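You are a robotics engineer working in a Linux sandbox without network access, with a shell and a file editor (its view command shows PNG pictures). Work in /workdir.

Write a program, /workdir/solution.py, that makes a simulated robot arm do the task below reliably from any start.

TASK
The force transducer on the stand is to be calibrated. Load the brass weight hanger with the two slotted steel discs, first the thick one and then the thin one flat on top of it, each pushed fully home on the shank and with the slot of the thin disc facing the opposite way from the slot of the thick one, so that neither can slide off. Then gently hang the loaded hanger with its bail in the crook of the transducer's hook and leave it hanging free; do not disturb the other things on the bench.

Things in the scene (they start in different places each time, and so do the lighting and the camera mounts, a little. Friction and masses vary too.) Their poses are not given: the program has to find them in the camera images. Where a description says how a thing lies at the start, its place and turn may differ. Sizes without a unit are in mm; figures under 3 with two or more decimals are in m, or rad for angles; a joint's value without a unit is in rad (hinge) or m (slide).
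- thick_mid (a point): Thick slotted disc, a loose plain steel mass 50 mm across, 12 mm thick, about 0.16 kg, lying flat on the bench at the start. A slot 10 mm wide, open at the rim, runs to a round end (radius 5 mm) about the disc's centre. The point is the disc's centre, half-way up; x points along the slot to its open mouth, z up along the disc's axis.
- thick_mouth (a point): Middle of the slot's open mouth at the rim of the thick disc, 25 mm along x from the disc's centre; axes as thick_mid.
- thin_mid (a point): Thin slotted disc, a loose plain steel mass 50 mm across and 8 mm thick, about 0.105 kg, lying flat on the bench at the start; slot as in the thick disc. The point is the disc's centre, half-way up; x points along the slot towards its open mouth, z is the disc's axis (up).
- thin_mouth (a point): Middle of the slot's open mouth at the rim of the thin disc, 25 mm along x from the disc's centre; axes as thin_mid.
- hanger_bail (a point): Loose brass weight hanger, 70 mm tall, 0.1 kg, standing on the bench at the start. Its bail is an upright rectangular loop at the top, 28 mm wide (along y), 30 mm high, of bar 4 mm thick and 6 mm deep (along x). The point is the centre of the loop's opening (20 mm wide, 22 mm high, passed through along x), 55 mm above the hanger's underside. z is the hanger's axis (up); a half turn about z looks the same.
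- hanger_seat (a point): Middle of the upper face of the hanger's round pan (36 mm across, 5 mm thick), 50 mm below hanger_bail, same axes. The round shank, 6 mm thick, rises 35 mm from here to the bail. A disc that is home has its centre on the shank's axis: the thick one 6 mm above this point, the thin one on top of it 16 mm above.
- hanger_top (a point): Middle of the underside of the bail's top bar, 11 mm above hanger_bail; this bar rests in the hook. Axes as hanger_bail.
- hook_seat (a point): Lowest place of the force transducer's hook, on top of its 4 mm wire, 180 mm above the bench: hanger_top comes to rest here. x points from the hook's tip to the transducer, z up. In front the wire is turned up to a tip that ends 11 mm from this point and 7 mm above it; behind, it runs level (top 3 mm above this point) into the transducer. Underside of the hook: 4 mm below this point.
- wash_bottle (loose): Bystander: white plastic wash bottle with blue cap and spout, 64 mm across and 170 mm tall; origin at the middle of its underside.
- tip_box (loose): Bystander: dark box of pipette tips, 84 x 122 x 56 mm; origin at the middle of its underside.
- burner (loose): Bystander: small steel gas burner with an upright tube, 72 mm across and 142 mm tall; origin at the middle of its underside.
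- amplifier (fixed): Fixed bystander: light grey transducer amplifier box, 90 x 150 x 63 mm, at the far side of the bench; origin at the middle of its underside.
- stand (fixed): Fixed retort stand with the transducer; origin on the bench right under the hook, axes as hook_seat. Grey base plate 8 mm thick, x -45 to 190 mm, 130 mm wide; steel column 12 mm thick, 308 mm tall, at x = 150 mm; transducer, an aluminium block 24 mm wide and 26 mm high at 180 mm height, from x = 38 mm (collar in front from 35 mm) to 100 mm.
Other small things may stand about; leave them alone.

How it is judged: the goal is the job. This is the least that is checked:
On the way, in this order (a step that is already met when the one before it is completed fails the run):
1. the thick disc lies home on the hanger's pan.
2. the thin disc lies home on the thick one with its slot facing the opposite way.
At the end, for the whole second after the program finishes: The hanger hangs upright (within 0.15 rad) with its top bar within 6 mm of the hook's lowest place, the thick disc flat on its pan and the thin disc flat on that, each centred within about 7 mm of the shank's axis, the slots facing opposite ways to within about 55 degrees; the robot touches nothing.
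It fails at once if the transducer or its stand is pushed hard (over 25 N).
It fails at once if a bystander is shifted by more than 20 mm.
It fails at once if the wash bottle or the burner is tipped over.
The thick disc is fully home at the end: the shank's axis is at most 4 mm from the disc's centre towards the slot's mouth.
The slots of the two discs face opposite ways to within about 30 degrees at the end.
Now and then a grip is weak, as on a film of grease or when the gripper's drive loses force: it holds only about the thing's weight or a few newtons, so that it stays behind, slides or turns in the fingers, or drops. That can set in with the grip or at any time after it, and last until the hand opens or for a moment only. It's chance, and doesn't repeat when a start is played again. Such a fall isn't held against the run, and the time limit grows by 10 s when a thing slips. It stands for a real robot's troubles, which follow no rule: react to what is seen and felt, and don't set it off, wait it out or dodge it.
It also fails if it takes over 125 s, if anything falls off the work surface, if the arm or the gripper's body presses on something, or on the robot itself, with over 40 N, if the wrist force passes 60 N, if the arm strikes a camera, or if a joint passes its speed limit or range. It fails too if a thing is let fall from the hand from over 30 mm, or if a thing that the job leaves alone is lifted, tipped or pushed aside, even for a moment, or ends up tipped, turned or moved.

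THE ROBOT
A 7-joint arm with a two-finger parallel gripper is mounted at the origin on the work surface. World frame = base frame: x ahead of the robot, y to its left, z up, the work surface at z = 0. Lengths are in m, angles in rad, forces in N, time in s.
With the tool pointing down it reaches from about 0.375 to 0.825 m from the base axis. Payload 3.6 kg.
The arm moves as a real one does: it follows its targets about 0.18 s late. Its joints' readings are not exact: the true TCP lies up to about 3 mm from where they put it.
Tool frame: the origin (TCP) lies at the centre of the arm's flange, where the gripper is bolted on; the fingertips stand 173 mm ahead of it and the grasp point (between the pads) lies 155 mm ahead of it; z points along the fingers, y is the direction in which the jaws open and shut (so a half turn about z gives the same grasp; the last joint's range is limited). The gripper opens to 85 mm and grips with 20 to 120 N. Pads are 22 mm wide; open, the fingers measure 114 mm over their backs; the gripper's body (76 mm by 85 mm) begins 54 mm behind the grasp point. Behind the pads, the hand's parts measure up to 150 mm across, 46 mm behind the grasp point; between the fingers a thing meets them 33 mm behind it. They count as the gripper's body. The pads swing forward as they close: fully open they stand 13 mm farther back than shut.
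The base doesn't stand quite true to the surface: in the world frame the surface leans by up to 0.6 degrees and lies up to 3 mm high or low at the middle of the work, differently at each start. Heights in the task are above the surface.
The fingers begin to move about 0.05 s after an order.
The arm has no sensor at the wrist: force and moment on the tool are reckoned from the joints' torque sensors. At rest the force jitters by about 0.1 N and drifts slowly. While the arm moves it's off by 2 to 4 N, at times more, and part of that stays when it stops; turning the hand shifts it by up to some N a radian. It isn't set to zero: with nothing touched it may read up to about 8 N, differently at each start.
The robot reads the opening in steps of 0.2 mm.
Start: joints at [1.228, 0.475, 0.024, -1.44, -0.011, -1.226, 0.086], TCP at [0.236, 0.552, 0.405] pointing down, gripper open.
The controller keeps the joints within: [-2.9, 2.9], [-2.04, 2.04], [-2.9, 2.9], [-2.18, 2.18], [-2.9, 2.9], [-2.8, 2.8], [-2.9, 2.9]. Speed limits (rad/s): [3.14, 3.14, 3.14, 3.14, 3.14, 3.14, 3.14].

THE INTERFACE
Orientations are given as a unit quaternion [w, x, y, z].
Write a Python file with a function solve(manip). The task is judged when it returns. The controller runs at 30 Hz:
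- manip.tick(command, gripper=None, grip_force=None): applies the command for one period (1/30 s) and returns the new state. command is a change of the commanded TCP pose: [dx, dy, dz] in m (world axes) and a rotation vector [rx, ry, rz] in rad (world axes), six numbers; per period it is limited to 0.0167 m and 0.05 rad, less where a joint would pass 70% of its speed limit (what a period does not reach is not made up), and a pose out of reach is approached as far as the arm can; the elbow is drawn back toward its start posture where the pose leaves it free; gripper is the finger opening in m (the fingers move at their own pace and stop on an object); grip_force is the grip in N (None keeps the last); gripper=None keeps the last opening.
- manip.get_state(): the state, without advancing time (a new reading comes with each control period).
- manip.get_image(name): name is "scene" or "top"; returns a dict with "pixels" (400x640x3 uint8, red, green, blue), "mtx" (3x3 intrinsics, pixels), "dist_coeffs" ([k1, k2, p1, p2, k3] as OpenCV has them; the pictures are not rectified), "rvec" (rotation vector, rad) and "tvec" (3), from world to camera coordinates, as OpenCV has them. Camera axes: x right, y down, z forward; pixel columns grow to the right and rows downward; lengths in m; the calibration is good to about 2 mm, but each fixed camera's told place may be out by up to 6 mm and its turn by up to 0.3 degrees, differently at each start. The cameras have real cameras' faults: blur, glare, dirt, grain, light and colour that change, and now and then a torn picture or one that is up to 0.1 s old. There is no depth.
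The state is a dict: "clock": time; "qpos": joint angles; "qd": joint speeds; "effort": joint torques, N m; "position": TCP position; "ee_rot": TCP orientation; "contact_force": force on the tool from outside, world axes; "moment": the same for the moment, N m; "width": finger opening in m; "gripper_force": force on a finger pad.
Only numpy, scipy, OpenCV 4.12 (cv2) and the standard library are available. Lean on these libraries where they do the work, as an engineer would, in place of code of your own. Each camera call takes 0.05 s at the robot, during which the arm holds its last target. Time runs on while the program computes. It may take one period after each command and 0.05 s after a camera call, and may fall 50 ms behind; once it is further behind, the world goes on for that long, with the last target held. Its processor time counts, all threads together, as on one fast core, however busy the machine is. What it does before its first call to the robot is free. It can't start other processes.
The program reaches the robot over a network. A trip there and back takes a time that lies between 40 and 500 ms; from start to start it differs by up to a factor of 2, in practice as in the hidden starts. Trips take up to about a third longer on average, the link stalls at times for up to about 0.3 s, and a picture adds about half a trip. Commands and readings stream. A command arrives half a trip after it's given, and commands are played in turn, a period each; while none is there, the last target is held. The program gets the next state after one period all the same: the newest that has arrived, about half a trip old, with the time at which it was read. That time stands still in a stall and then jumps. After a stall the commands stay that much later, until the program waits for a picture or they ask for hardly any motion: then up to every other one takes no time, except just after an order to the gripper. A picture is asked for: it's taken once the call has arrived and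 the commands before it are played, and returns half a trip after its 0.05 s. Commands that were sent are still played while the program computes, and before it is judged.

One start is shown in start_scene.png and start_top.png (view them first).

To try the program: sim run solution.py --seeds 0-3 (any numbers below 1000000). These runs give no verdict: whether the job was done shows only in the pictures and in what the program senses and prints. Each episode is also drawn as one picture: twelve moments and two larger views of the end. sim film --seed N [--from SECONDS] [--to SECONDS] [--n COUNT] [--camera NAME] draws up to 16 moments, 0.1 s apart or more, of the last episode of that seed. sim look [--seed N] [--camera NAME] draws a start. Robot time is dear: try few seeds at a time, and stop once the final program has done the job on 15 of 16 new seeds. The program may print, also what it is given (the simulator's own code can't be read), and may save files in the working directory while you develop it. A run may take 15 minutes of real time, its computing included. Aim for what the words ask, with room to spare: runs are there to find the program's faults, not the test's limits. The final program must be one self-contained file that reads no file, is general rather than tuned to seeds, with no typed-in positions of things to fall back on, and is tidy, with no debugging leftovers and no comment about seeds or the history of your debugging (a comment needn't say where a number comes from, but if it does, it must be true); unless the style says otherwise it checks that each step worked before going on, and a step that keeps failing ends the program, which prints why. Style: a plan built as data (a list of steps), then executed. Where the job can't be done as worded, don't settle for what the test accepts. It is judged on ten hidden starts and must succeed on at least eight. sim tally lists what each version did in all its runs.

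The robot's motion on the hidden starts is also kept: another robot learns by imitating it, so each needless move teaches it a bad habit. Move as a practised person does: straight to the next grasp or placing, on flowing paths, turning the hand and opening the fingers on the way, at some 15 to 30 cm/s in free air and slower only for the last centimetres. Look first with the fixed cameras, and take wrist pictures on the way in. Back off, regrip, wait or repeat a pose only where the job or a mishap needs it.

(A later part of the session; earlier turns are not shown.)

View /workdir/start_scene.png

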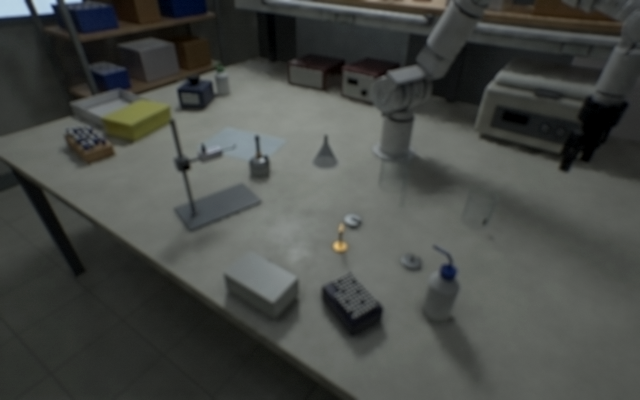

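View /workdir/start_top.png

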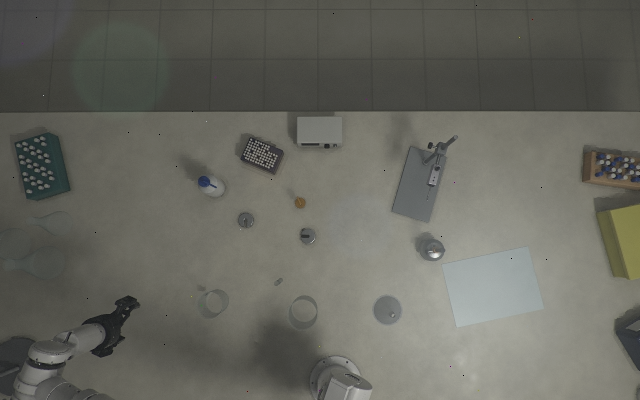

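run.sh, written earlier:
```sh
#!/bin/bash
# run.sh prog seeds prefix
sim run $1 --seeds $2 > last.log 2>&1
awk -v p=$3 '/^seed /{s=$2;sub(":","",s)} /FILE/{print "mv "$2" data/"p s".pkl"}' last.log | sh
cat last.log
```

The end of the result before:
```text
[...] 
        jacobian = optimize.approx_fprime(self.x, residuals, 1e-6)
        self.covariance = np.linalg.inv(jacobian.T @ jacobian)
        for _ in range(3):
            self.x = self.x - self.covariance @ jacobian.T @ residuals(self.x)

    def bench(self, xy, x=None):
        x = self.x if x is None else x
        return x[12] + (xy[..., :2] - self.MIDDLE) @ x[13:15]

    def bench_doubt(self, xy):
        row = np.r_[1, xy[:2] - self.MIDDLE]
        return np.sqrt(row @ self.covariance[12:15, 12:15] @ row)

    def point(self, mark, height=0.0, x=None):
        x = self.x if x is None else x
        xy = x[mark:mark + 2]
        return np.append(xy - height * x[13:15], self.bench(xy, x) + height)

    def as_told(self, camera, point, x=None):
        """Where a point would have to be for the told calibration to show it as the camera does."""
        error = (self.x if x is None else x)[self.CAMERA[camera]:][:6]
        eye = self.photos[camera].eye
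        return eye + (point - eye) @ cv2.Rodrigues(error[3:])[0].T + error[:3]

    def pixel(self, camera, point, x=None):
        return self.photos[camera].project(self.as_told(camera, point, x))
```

```bash
cd /workdir && cat run.sh; ls; ls -lt data | head -30; sim --help; sim tally --help; ls -lt *.png sim* 2>/dev/null | head -30
```

```text
#!/bin/bash
# run.sh prog seeds prefix
sim run $1 --seeds $2 > last.log 2>&1
awk -v p=$3 '/^seed /{s=$2;sub(":","",s)} /FILE/{print "mv "$2" data/"p s".pkl"}' last.log | sh
cat last.log
data
dev.py
dev.sh
discs.pkl
ed.py
exp1.py
exp2.py
exp3.py
exp4.py
g1.py
grab.py
gt.pkl
gt.py
inj.py
inj.sh
kin.py
kin2.py
kin3.py
kin4.py
last.log
old.py
pics
run.sh
show.py
solution.py
src
start_scene.png
start_top.png
t1.py
t2.py
t3.py
t4.py
t5.py
t6.py
t7.py
tr.py
v.py
v2.py
vis.py
total 423568
-rw-r--r-- 1 agent agent 20074292 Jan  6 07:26 r19.pkl
-rw-r--r-- 1 agent agent 20223698 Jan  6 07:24 r15.pkl
-rw-r--r-- 1 agent agent 17598715 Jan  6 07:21 r14.pkl
-rw-r--r-- 1 agent agent 21688385 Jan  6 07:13 r12.pkl
-rw-r--r-- 1 agent agent 11003361 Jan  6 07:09 r16.pkl
-rw-r--r-- 1 agent agent 10858664 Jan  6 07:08 r13.pkl
-rw-r--r-- 1 agent agent 10978267 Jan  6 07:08 r10.pkl
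-rw-r--r-- 1 agent agent 10820506 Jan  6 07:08 r11.pkl
-rw-r--r-- 1 agent agent 18777393 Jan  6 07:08 r8.pkl
-rw-r--r-- 1 agent agent 13213898 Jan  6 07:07 r3.pkl
-rw-r--r-- 1 agent agent 13173575 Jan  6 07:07 r4.pkl
-rw-r--r-- 1 agent agent 10797604 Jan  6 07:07 r9.pkl
-rw-r--r-- 1 agent agent  1538325 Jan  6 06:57 p20.pkl
-rw-r--r-- 1 agent agent  1538325 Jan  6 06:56 p17.pkl
-rw-r--r-- 1 agent agent   769301 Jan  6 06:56 p25.pkl
-rw-r--r-- 1 agent agent   769302 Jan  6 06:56 p1.pkl
-rw-r--r-- 1 agent agent   769302 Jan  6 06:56 p23.pkl
-rw-r--r-- 1 agent agent  1538325 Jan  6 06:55 p15.pkl
-rw-r--r-- 1 agent agent  1538325 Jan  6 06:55 p5.pkl
-rw-r--r-- 1 agent agent  1538325 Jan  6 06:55 p14.pkl
-rw-r--r-- 1 agent agent  1538325 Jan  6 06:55 p7.pkl
-rw-r--r-- 1 agent agent  1538325 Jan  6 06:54 p26.pkl
-rw-r--r-- 1 agent agent  1538325 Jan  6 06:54 p11.pkl
-rw-r--r-- 1 agent agent 12380086 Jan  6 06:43 r7.pkl
-rw-r--r-- 1 agent agent 12365554 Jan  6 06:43 r6.pkl
-rw-r--r-- 1 agent agent 12378818 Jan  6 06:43 r5.pkl
-rw-r--r-- 1 agent agent 12330238 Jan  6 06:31 r1.pkl
-rw-r--r-- 1 agent agent  7917684 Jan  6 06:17 e3.pkl
-rw-r--r-- 1 agent agent 40575804 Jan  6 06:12 e2.pkl
usage: sim [-h] {run,look,film,tally} ...

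positional arguments:
  {run,look,film,tally}

options:
  -h, --help            show this help message and exit
usage: sim tally [-h] [program]

positional arguments:
  program

options:
  -h, --help  show this help message and exit
-rw-r--r-- 1 agent agent 250018 Jan  1  1970 start_scene.png
-rw-r--r-- 1 agent agent 278097 Jan  1  1970 start_top.png
```

```bash
cd /workdir && cat last.log; cat > fl.py <<'E'
import pickle,sys,cv2,numpy as np
rows=[]
for s in sys.argv[1:]:
    log,pics=pickle.load(open(f'data/r{s}.pkl','rb'))
    t=[p[2]['pixels'] for p in pics if p[1]=='top']
    im=np.hstack([t[0],t[-1]])[:,:,::-1].copy()
    cv2.putText(im,s,(5,30),0,1,(0,0,255),2)
    rows.append(cv2.resize(im,None,fx=.7,fy=.7,interpolation=cv2.INTER_AREA))
if len(rows)%2: rows.append(rows[0]*0)
cv2.imwrite('pics/a.png',np.vstack([np.hstack(rows[i:i+2]) for i in range(0,len(rows),2)]))
E
python3 fl.py 3 4 8 9 10 11 13 16 12
```

View /workdir/pics/a.png

```text
seed 19: ran (101.15 s, 1.23 s of it while the program computed)
  peaks (forces smoothed over 0.04 s; joint_speed as a share of its limit): {'wrist_N': 26.76, 'joint_speed': 0.31}
  printed:
    FILE data/tmp_1626515.pkl
    Loading the thick disc, attempt 1: the slot missed the shank.
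    Hanging the hanger, attempt 1: the grip went weak.
    Hanging the hanger, attempt 2: the grip went weak.
    While setting it down, it slipped out of the fingers.
    The loaded hanger hangs on the hook.
    END 95.8917
    t 2.0 | take  | shank 1.22 1.0 | t -0.5 | take  | shank 1.03 -1.0 | t -1.6 | take  | shank 0.64 0.5 | bail 0.08 | bail 0.92 | bail 0.07 | bail 0.92 | load 4 0.98 | hook -0.1 w27.1 | load 2 0.97 | bail 0.95 | FINAL [-0.8  0.6] 3
seed 19 drawn, picture: /workdir/pics/film_66_19.png
1 run
```

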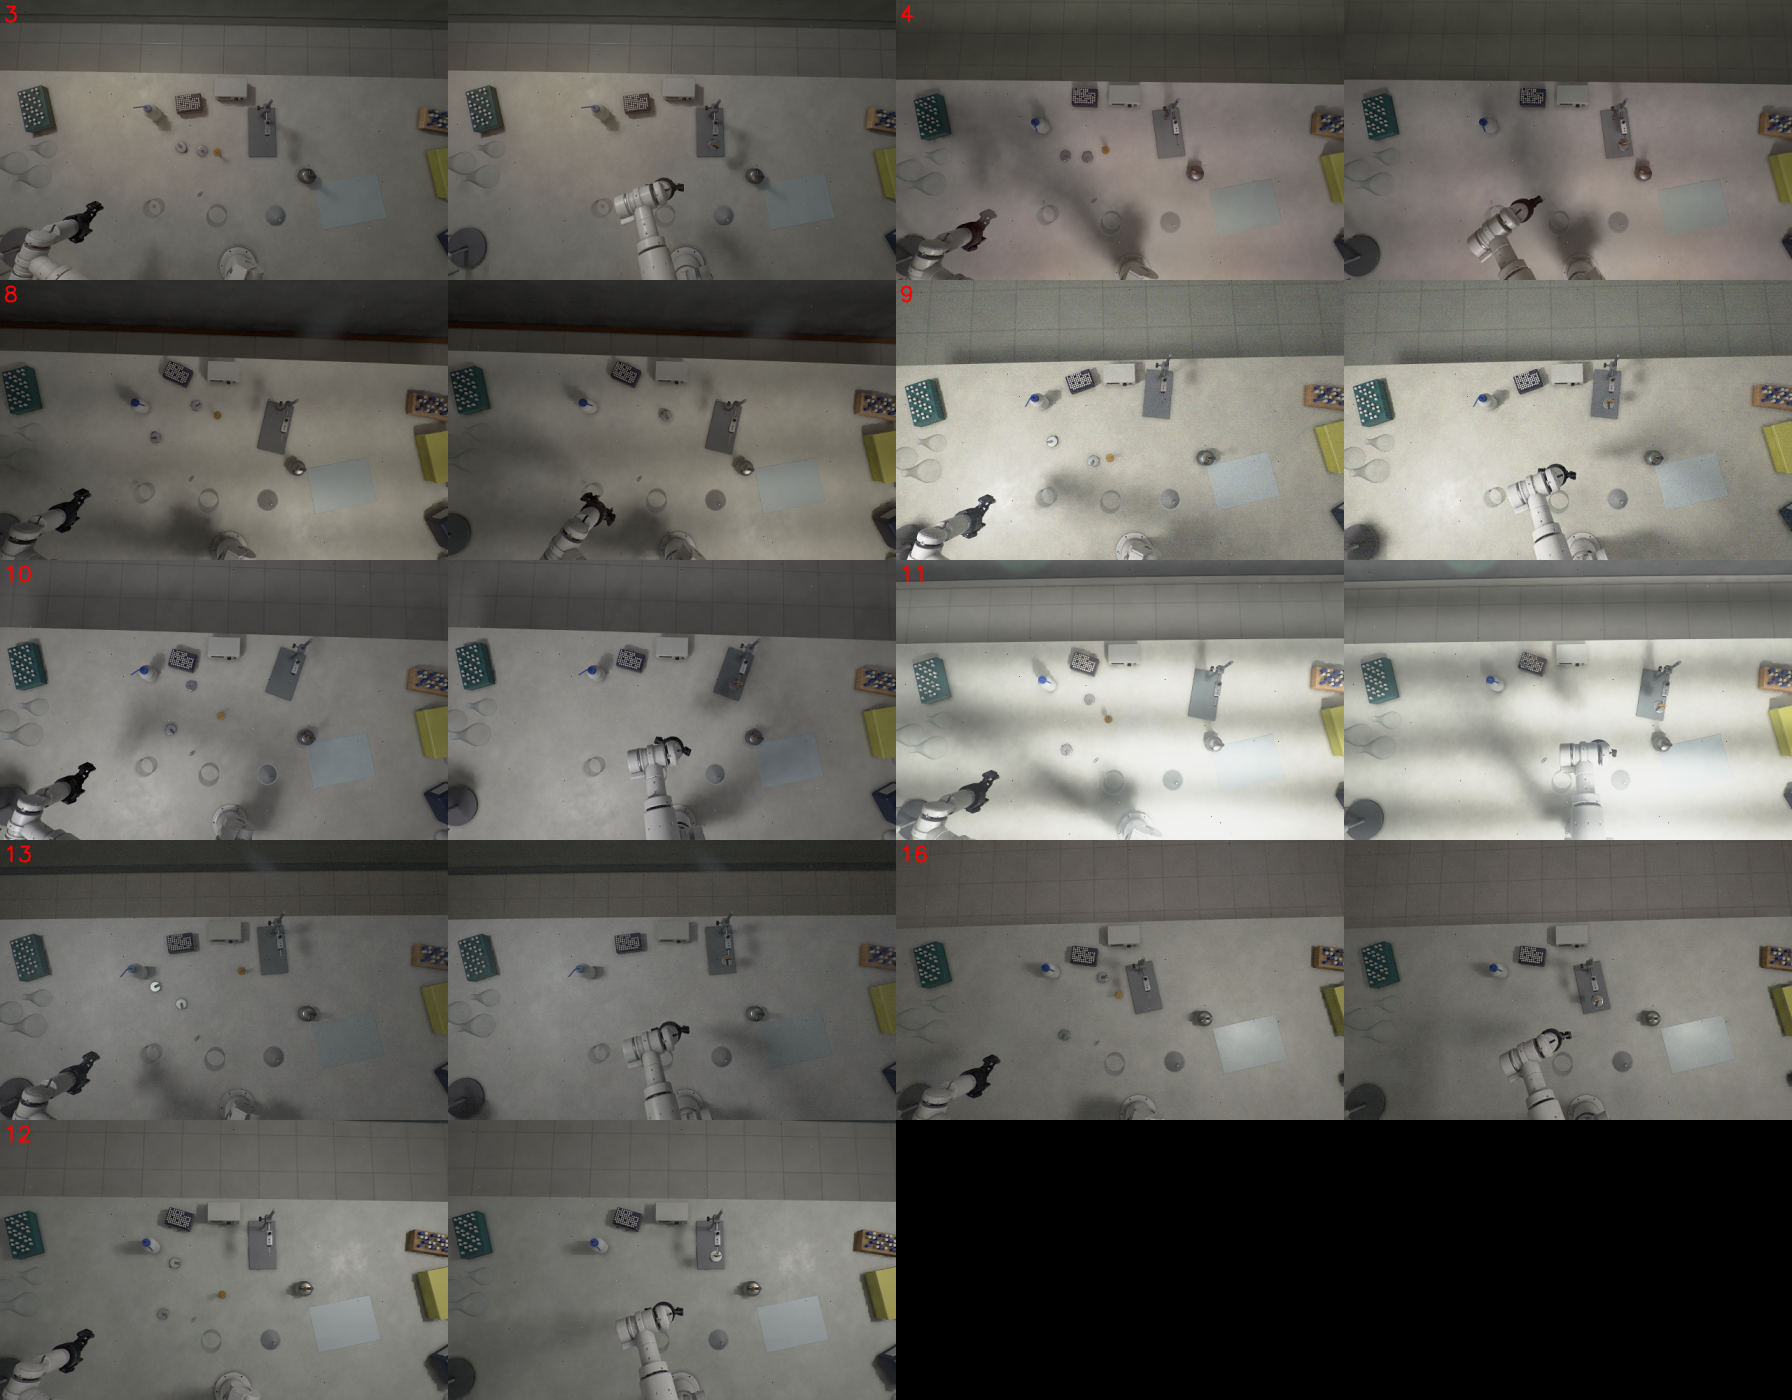

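```bash
cd /workdir && cat > fl2.py <<'E'
import pickle,sys,cv2,numpy as np
rows=[]
for s in sys.argv[1:]:
    log,pics=pickle.load(open(f'data/r{s}.pkl','rb'))
    t=[p[2]['pixels'] for p in pics if p[1]=='scene']
    im=np.hstack([t[0][120:],t[-1][120:]])[:,:,::-1].copy()
    cv2.putText(im,s,(5,30),0,1,(0,0,255),2)
    rows.append(cv2.resize(im,None,fx=1.3,fy=1.3,interpolation=cv2.INTER_CUBIC))
cv2.imwrite('pics/a.png',np.vstack(rows))
E
python3 fl2.py 9 10 13 16 12
```

View /workdir/pics/a.png

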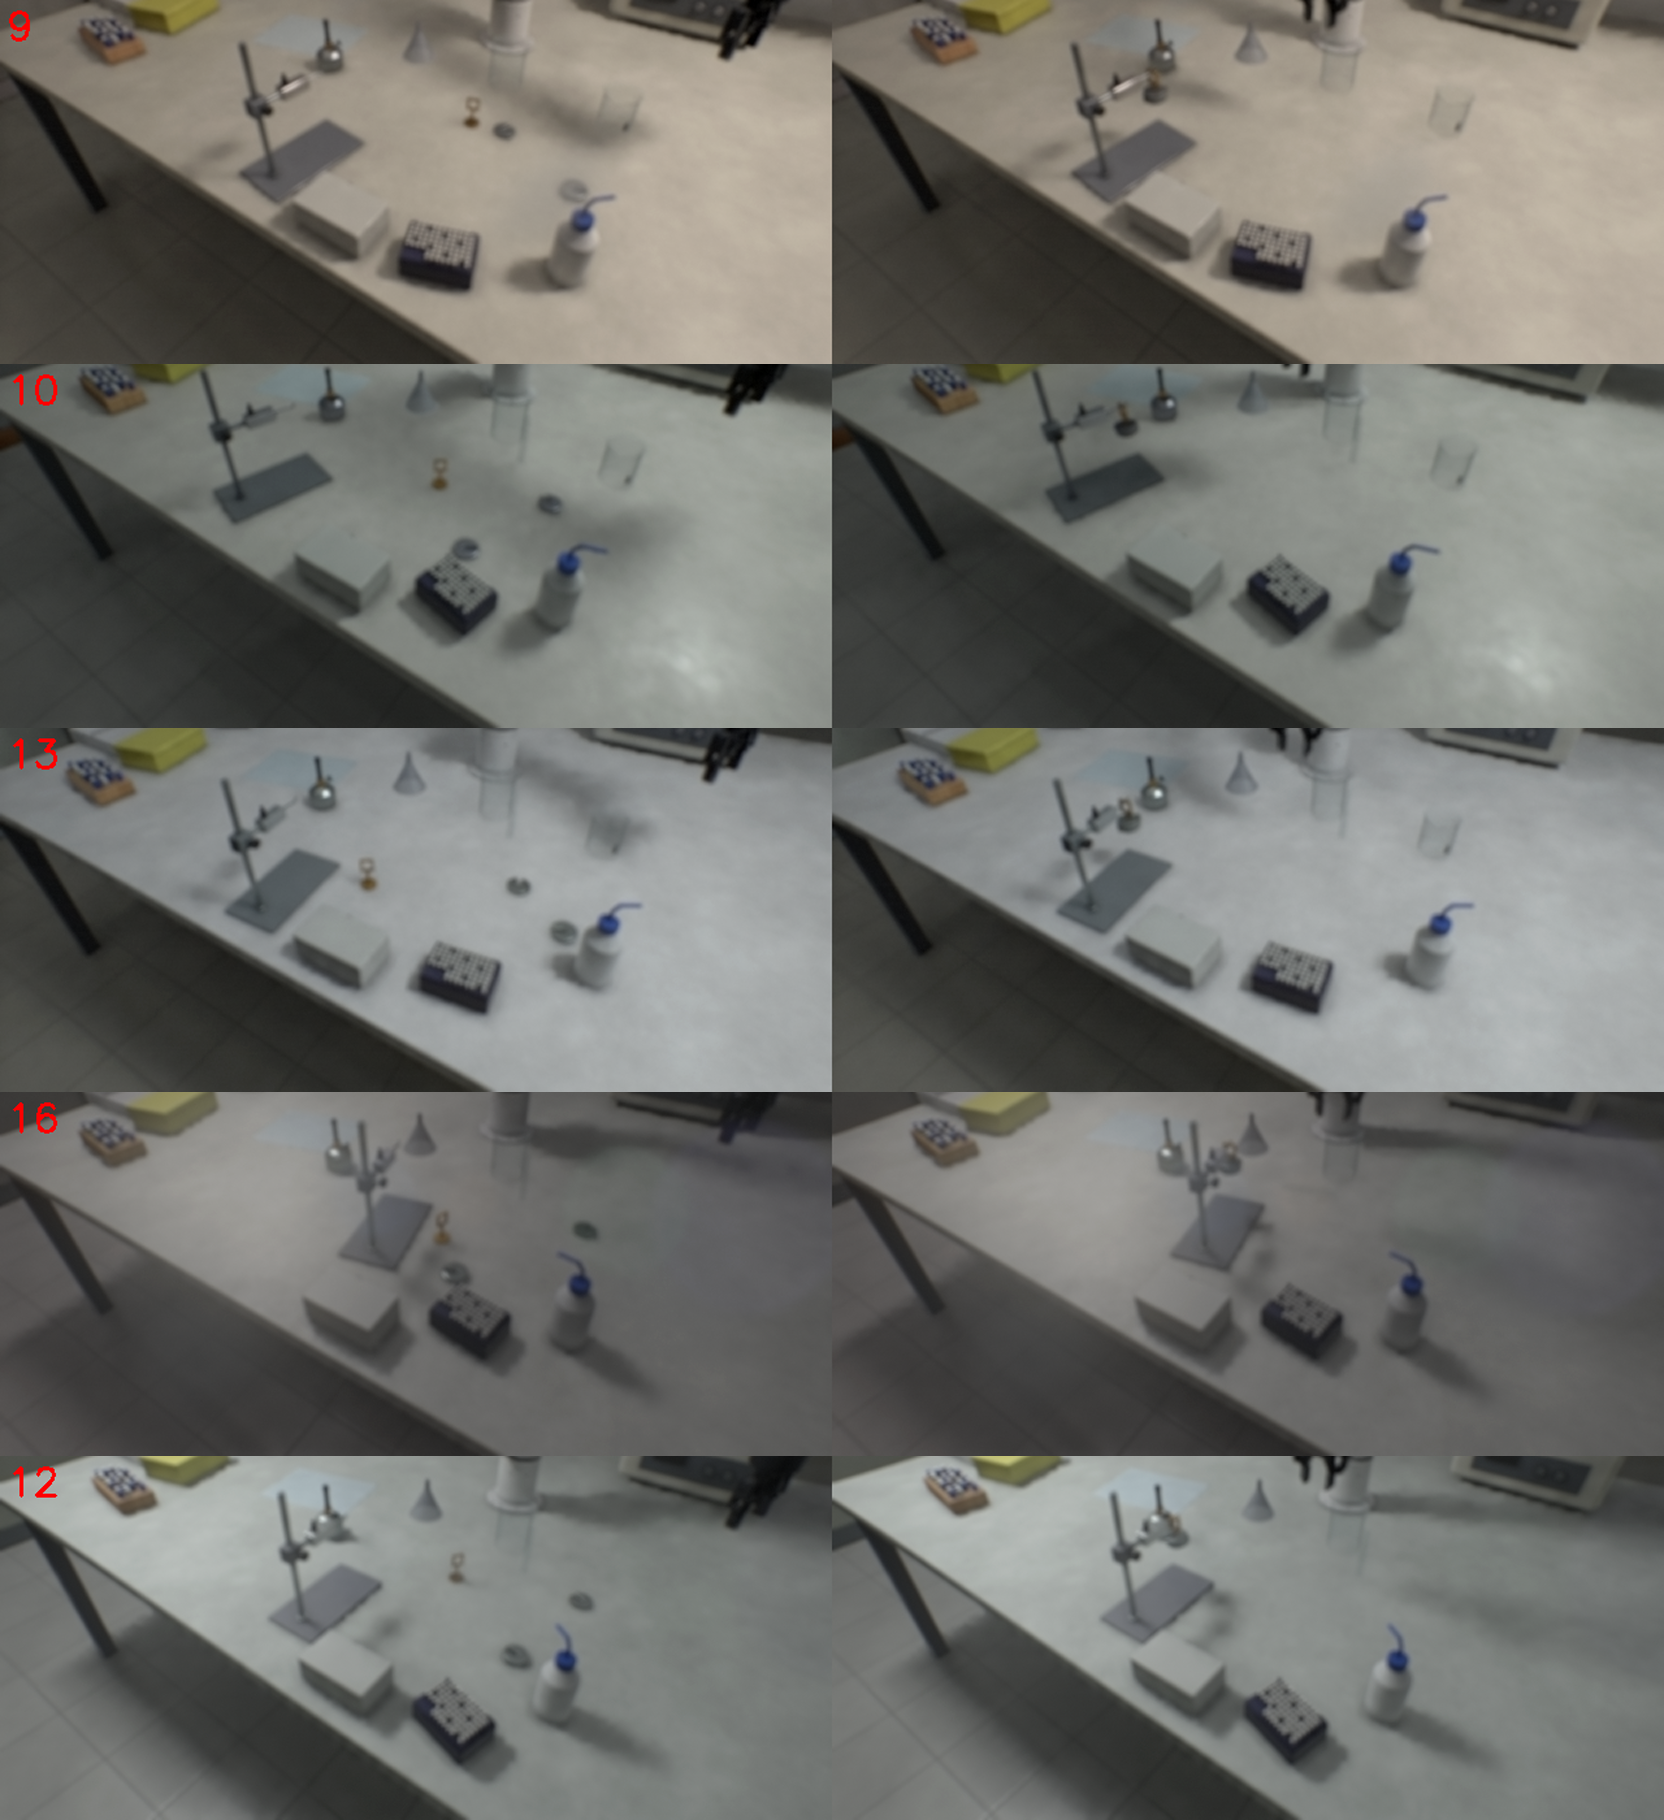

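```bash
cd /workdir && cat > fl3.py <<'E'
import pickle,sys,cv2,numpy as np
from solution import *
rows=[]
for s in sys.argv[1:]:
    log,pics=pickle.load(open(f'data/r{s}.pkl','rb'))
    r=[];last=None
    for p in pics:
        if (p[0],p[1])==last: continue
        last=(p[0],p[1])
        ph=Photo([p[2]]);u,v=ph.project(np.array([.35,.15,0.02])).astype(int)
        c=ph.rgb[v-35:v+35,u-25:u+25];c=((c-np.median(c))*3+128).clip(0,255).astype(np.uint8)[:,:,::-1]
        c=cv2.resize(c,None,fx=2.2,fy=2.2,interpolation=cv2.INTER_CUBIC);cv2.putText(c,'%s %.0f'%(s,p[3]['clock']),(2,12),0,.45,(0,0,255),1);r.append(c)
    r=r[:17];rows.append(np.hstack(r+[r[0]*0]*(17-len(r))))
    P=np.array([l[3]['position'] for l in log]);d=length(P[:,:2]-[.35,.15])+np.maximum(0,P[:,2]-.173-.1)*3;i=d.argmin();print(s,log[i][0],P[i],log[i][3]['clock'])
cv2.imwrite('pics/a.png',np.vstack(rows))
E
python3 fl3.py 3 4 8 9 10 11 13 16 12
```

View /workdir/pics/a.png

```text
3 offer_disc [0.42481429 0.1664886  0.20628998] 12.0583
4 offer_disc [0.49728773 0.16532845 0.21205413] 25.125
8 offer_disc [0.478471   0.18078887 0.20813424] 10.5917
9 offer_disc [0.38579722 0.11057131 0.2729108 ] 11.5833
10 offer_disc [0.46238168 0.21462218 0.19782605] 9.9333
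11 offer_disc [0.46889528 0.09579611 0.20896549] 25.6083
13 offer_disc [0.47393563 0.25526285 0.18058942] 26.575
16 offer_disc [0.37287558 0.15573531 0.21151632] 35.0667
12 offer_disc [0.35420926 0.14955552 0.2599953 ] 57.8167
```

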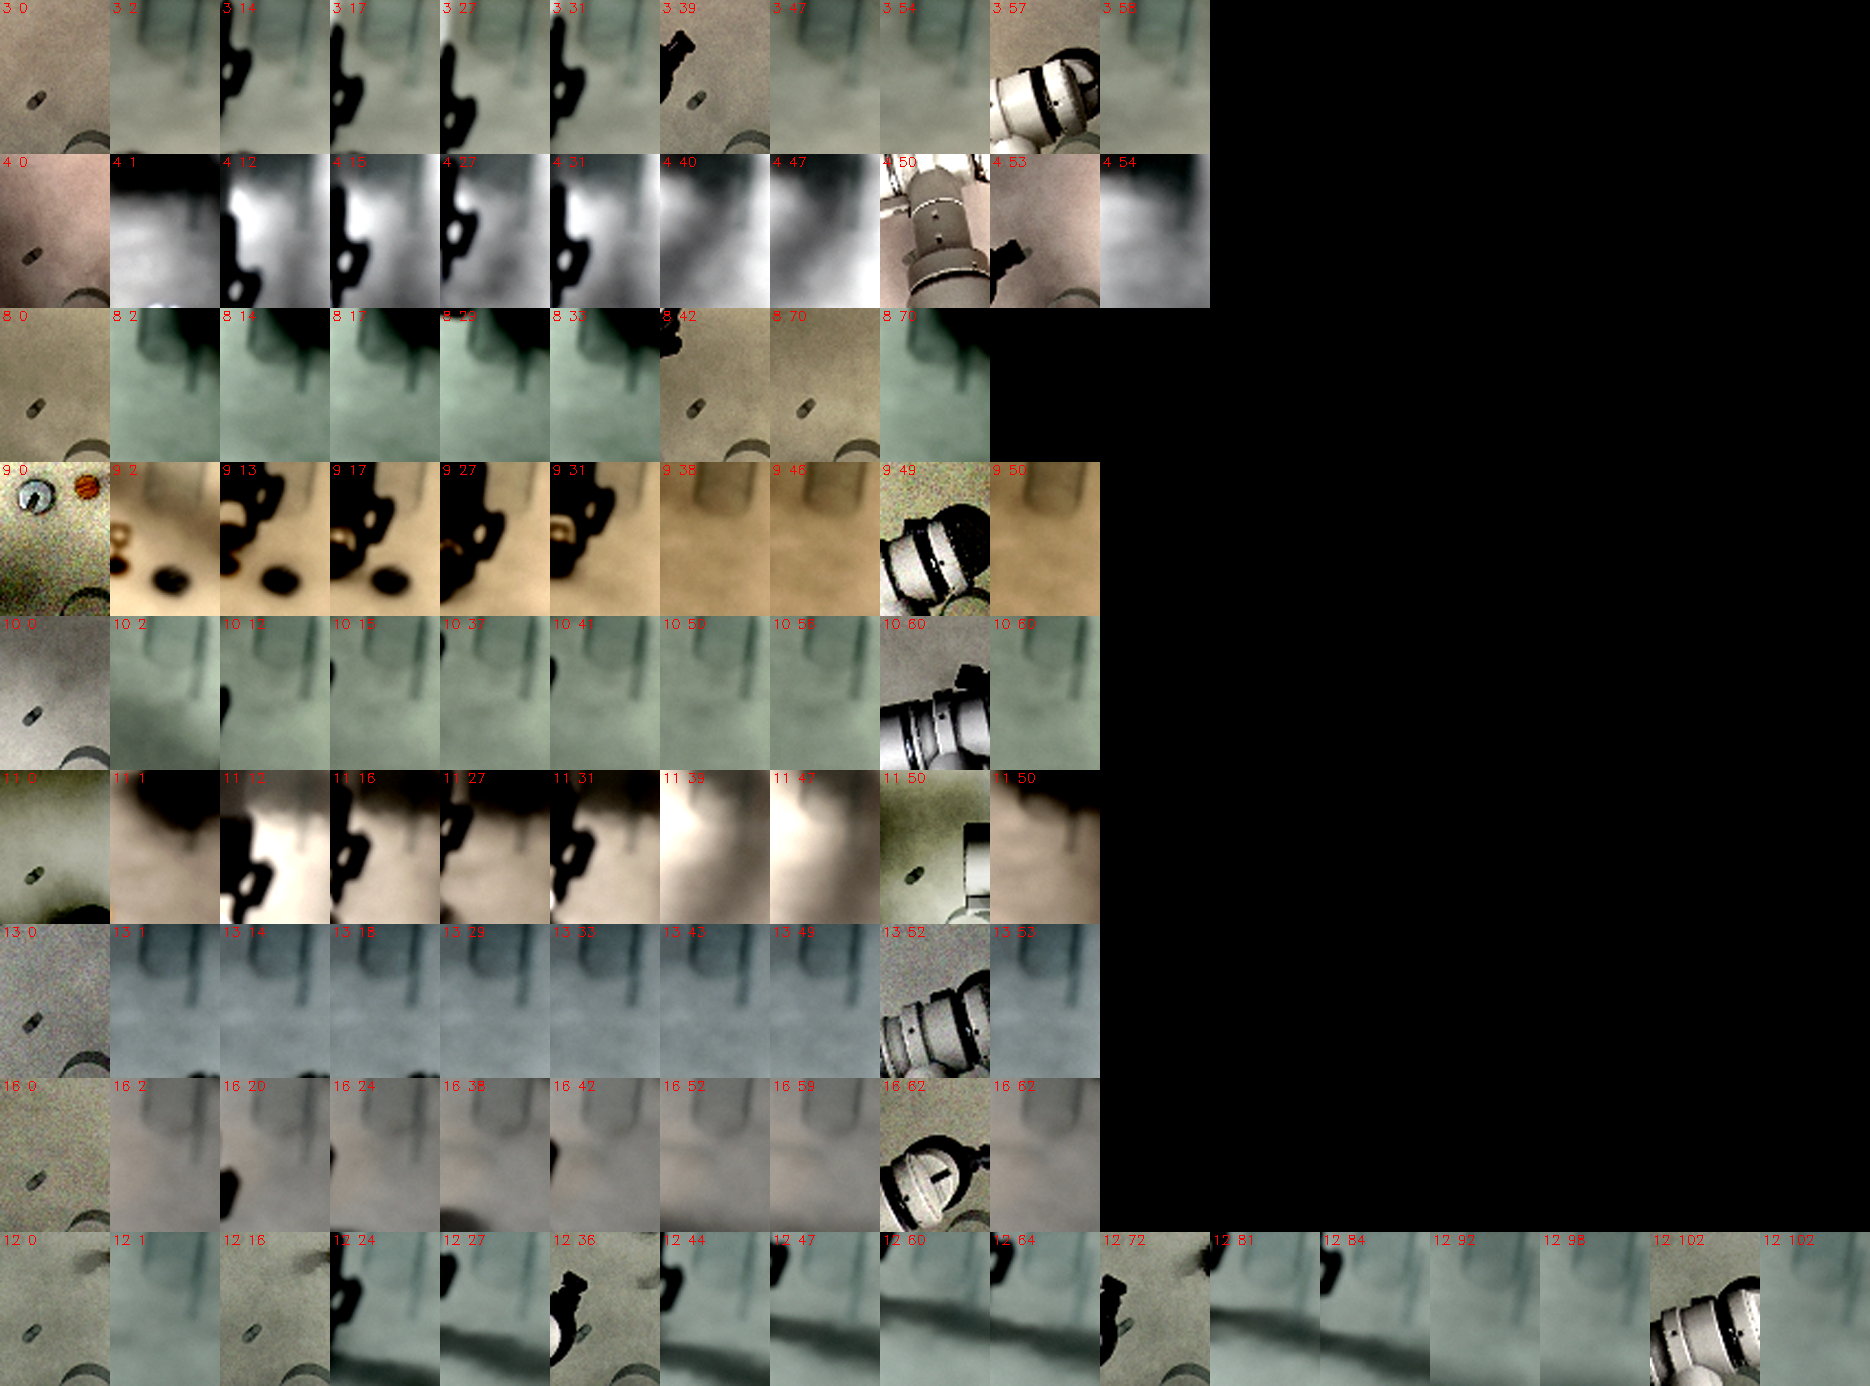

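```bash
cd /workdir && cat t7.py; sed -n 358,435p src/a_vision.py; cat > t8.py <<'E'
import pickle,sys,cv2,numpy as np
from solution import *
d=pickle.load(open('data/s0.pkl','rb'));print(type(d),len(d), d.keys() if isinstance(d,dict) else [type(x) for x in d])
E
python3 t8.py
```

```text
from solution import *
import pickle,sys,glob
class Fake:
    def __init__(s,d):s.d={k:list(v) if k!='state' else v for k,v in d.items()}
    def get_state(s):return s.d['state']
    def get_image(s,c):return s.d[c].pop(0)
U=[]
for s in range(28):
    j=Job(Fake(pickle.load(open(f'data/s{s}.pkl','rb'))));j.look();top=j.survey.photos['top']
    im=cv2.resize(top.rgb[...,::-1].astype(np.uint8),None,fx=3,fy=3,interpolation=2);P=lambda x:np.round((top.project(x)+.5)*3-.5).astype(np.int32)
    for x,y,r,h in j.bystanders:cv2.polylines(im,[P(at([x,y]+r*RING,h if r<.03 else 0))],True,(0,255,0),1)
    cv2.circle(im,P(j.where(j.thick)),40,(0,0,255),2)
    U.append(cv2.resize(im[300:860,450:1500],(480,256),interpolation=3))
cv2.imwrite('pics/b.png',np.vstack([np.hstack(U[i:i+4]) for i in range(0,28,4)]))
    xy, flat = top.on_plane(uv, PAN_H), ramps(uv)
    tint = np.log((rgb[..., 0] + 10) / (rgb[..., 2] + 10))
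    return fit_layers(lambda p: flat + [inside(length(xy - p) - PAN_R, 0.002)], tint, grid[peak(score)], 0.001)


def fit_bail(top, xy, floor, slots=()):
    """Place and yaw of a hanger near xy that bears a disc, the slot's direction and the fit (0 to 1).

    If the pan shows through the disc's slot, `slots` are the directions that it may have.
    """
    rgb, uv = top.window(at(xy, floor + BAIL_MID), 14)
    brass, flat = brassiness(rgb), ramps(uv)
    start = top.on_plane(uv[peak(blurred(brass, 2.5))], floor + BAIL_MID)
    strip = block((-SLOT_R, PAN_R), (-SLOT_R, SLOT_R), (floor + PAN_H,))

    def draw(p):
        bail = hanger_solids(at(p, floor), p[2])[2:]
        groups = [bail, bail[1:2]] + [bail + [placed(strip, p, slot)] for slot in p[3:]]
        return flat + [blurred(top.silhouette(uv, solids), 0.7) for solids in groups]

    def cost(layers):
        return np.sum(regress(layers, brass, 1)[0] ** 2)

    yaws = np.arange(12) * np.pi / 12
    guesses = [[*(start - 0.003 * unit(slot)), yaw, slot] for yaw in yaws for slot in slots]
    p = min(guesses or [[*start, yaw] for yaw in yaws], key=lambda p: cost(draw(p)))
    p = fit_layers(draw, brass, p, [0.015, 0.015, 1.5, 1.5][:len(p)], rounds=1)
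    return p[:2], p[2], p[-1], 1 - cost(draw(p)) / cost(flat)


def plate_outline():
    """Points along the edge of the stand's base plate, and the outward normals there."""
    points, normals = [], []
    for a, b in zip(PLATE, np.roll(PLATE, -1, 0)):
        for d in np.arange(0.008, length(b - a) - 0.006, 0.003):
            points.append(a + d * unit(heading(b - a)))
            normals.append(unit(heading(b - a) - np.pi / 2))
    return at(points, 0), at(normals, 0)


def find_stand(top, plan, grid):
    """The stand's x, y and yaw, from the outline of its base plate."""
    points, normals = plate_outline()
    slope = np.dstack(np.gradient(blurred(np.log(plan.mean(2) + 10), 2)[::2, ::2]))
    slope /= length(slope)[..., None] + 0.02
    found = []
    for yaw in np.arange(-0.9, 0.91, 0.05):
        kernel = np.zeros((105, 105, 2), np.float32)
        i, j = np.round(placed(points, ORIGIN, yaw)[:, :2] / (2 * STEP)).astype(int).T + 52
        kernel[i, j] = placed(normals, ORIGIN, yaw)[:, :2]
        score = sum(cv2.filter2D(slope[..., k], -1, kernel[..., k], borderType=cv2.BORDER_CONSTANT) for k in (0, 1))
        found.append((score.max() / length(kernel).sum(), *grid[::2, ::2][peak(score)], yaw))
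    if max(found)[0] < 0.3:
        raise Hopeless("the stand is not to be seen")
    pose, grey = np.array(max(found)[1:]), top.rgb.mean(2)
    for reach in (0.008, 0.005):
        p, n = placed(points, pose, pose[2], PLATE_H), placed(normals, ORIGIN, pose[2])
        p[np.sum(n * (top.eye - p), 1) > 0, 2] = 0.0
        offsets = np.arange(-reach, reach, 0.00025)
        uv = top.project(p[:, None] + offsets[:, None] * n[:, None])
        profiles = ndimage.map_coordinates(grey, [uv[..., 1], uv[..., 0]], order=1)
        edge = offsets[ndimage.gaussian_filter1d(profiles, 6, axis=1, order=1, mode="nearest").argmax(1)]
        a = np.column_stack([n[:, :2], np.cross(p - at(pose, 0), n)[:, 2], np.ones(len(n))])
        pose += optimize.least_squares(lambda x: a @ x - edge, np.zeros(4), lambda x: a.copy(),
                                       loss="cauchy", f_scale=0.0007).x[:3]
    return pose


def stand_solids(origin, yaw):
    """Transducer, collar, wire, knob, rod and column."""
    parts = [block((38, 100), (-12, 12), (167, 193)), block((35, 38), (-7, 7), (173, 187)),
             block((-11, 35), (-1.5, 1.5), (179, 183)), block((78, 94), (-8, 8), (193, 212)),
             block((100, 150), (-5, 5), (175, 185)), block((144, 156), (-6, 6), (8, 308))]
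    return [placed(part / 1000, origin, yaw, origin[2]) for part in parts]


def fit_transducer(top, pose):
    """By how many pixels the transducer is seen away from where the base plate puts it."""
<class 'dict'> 3 dict_keys(['state', 'scene', 'top'])
```

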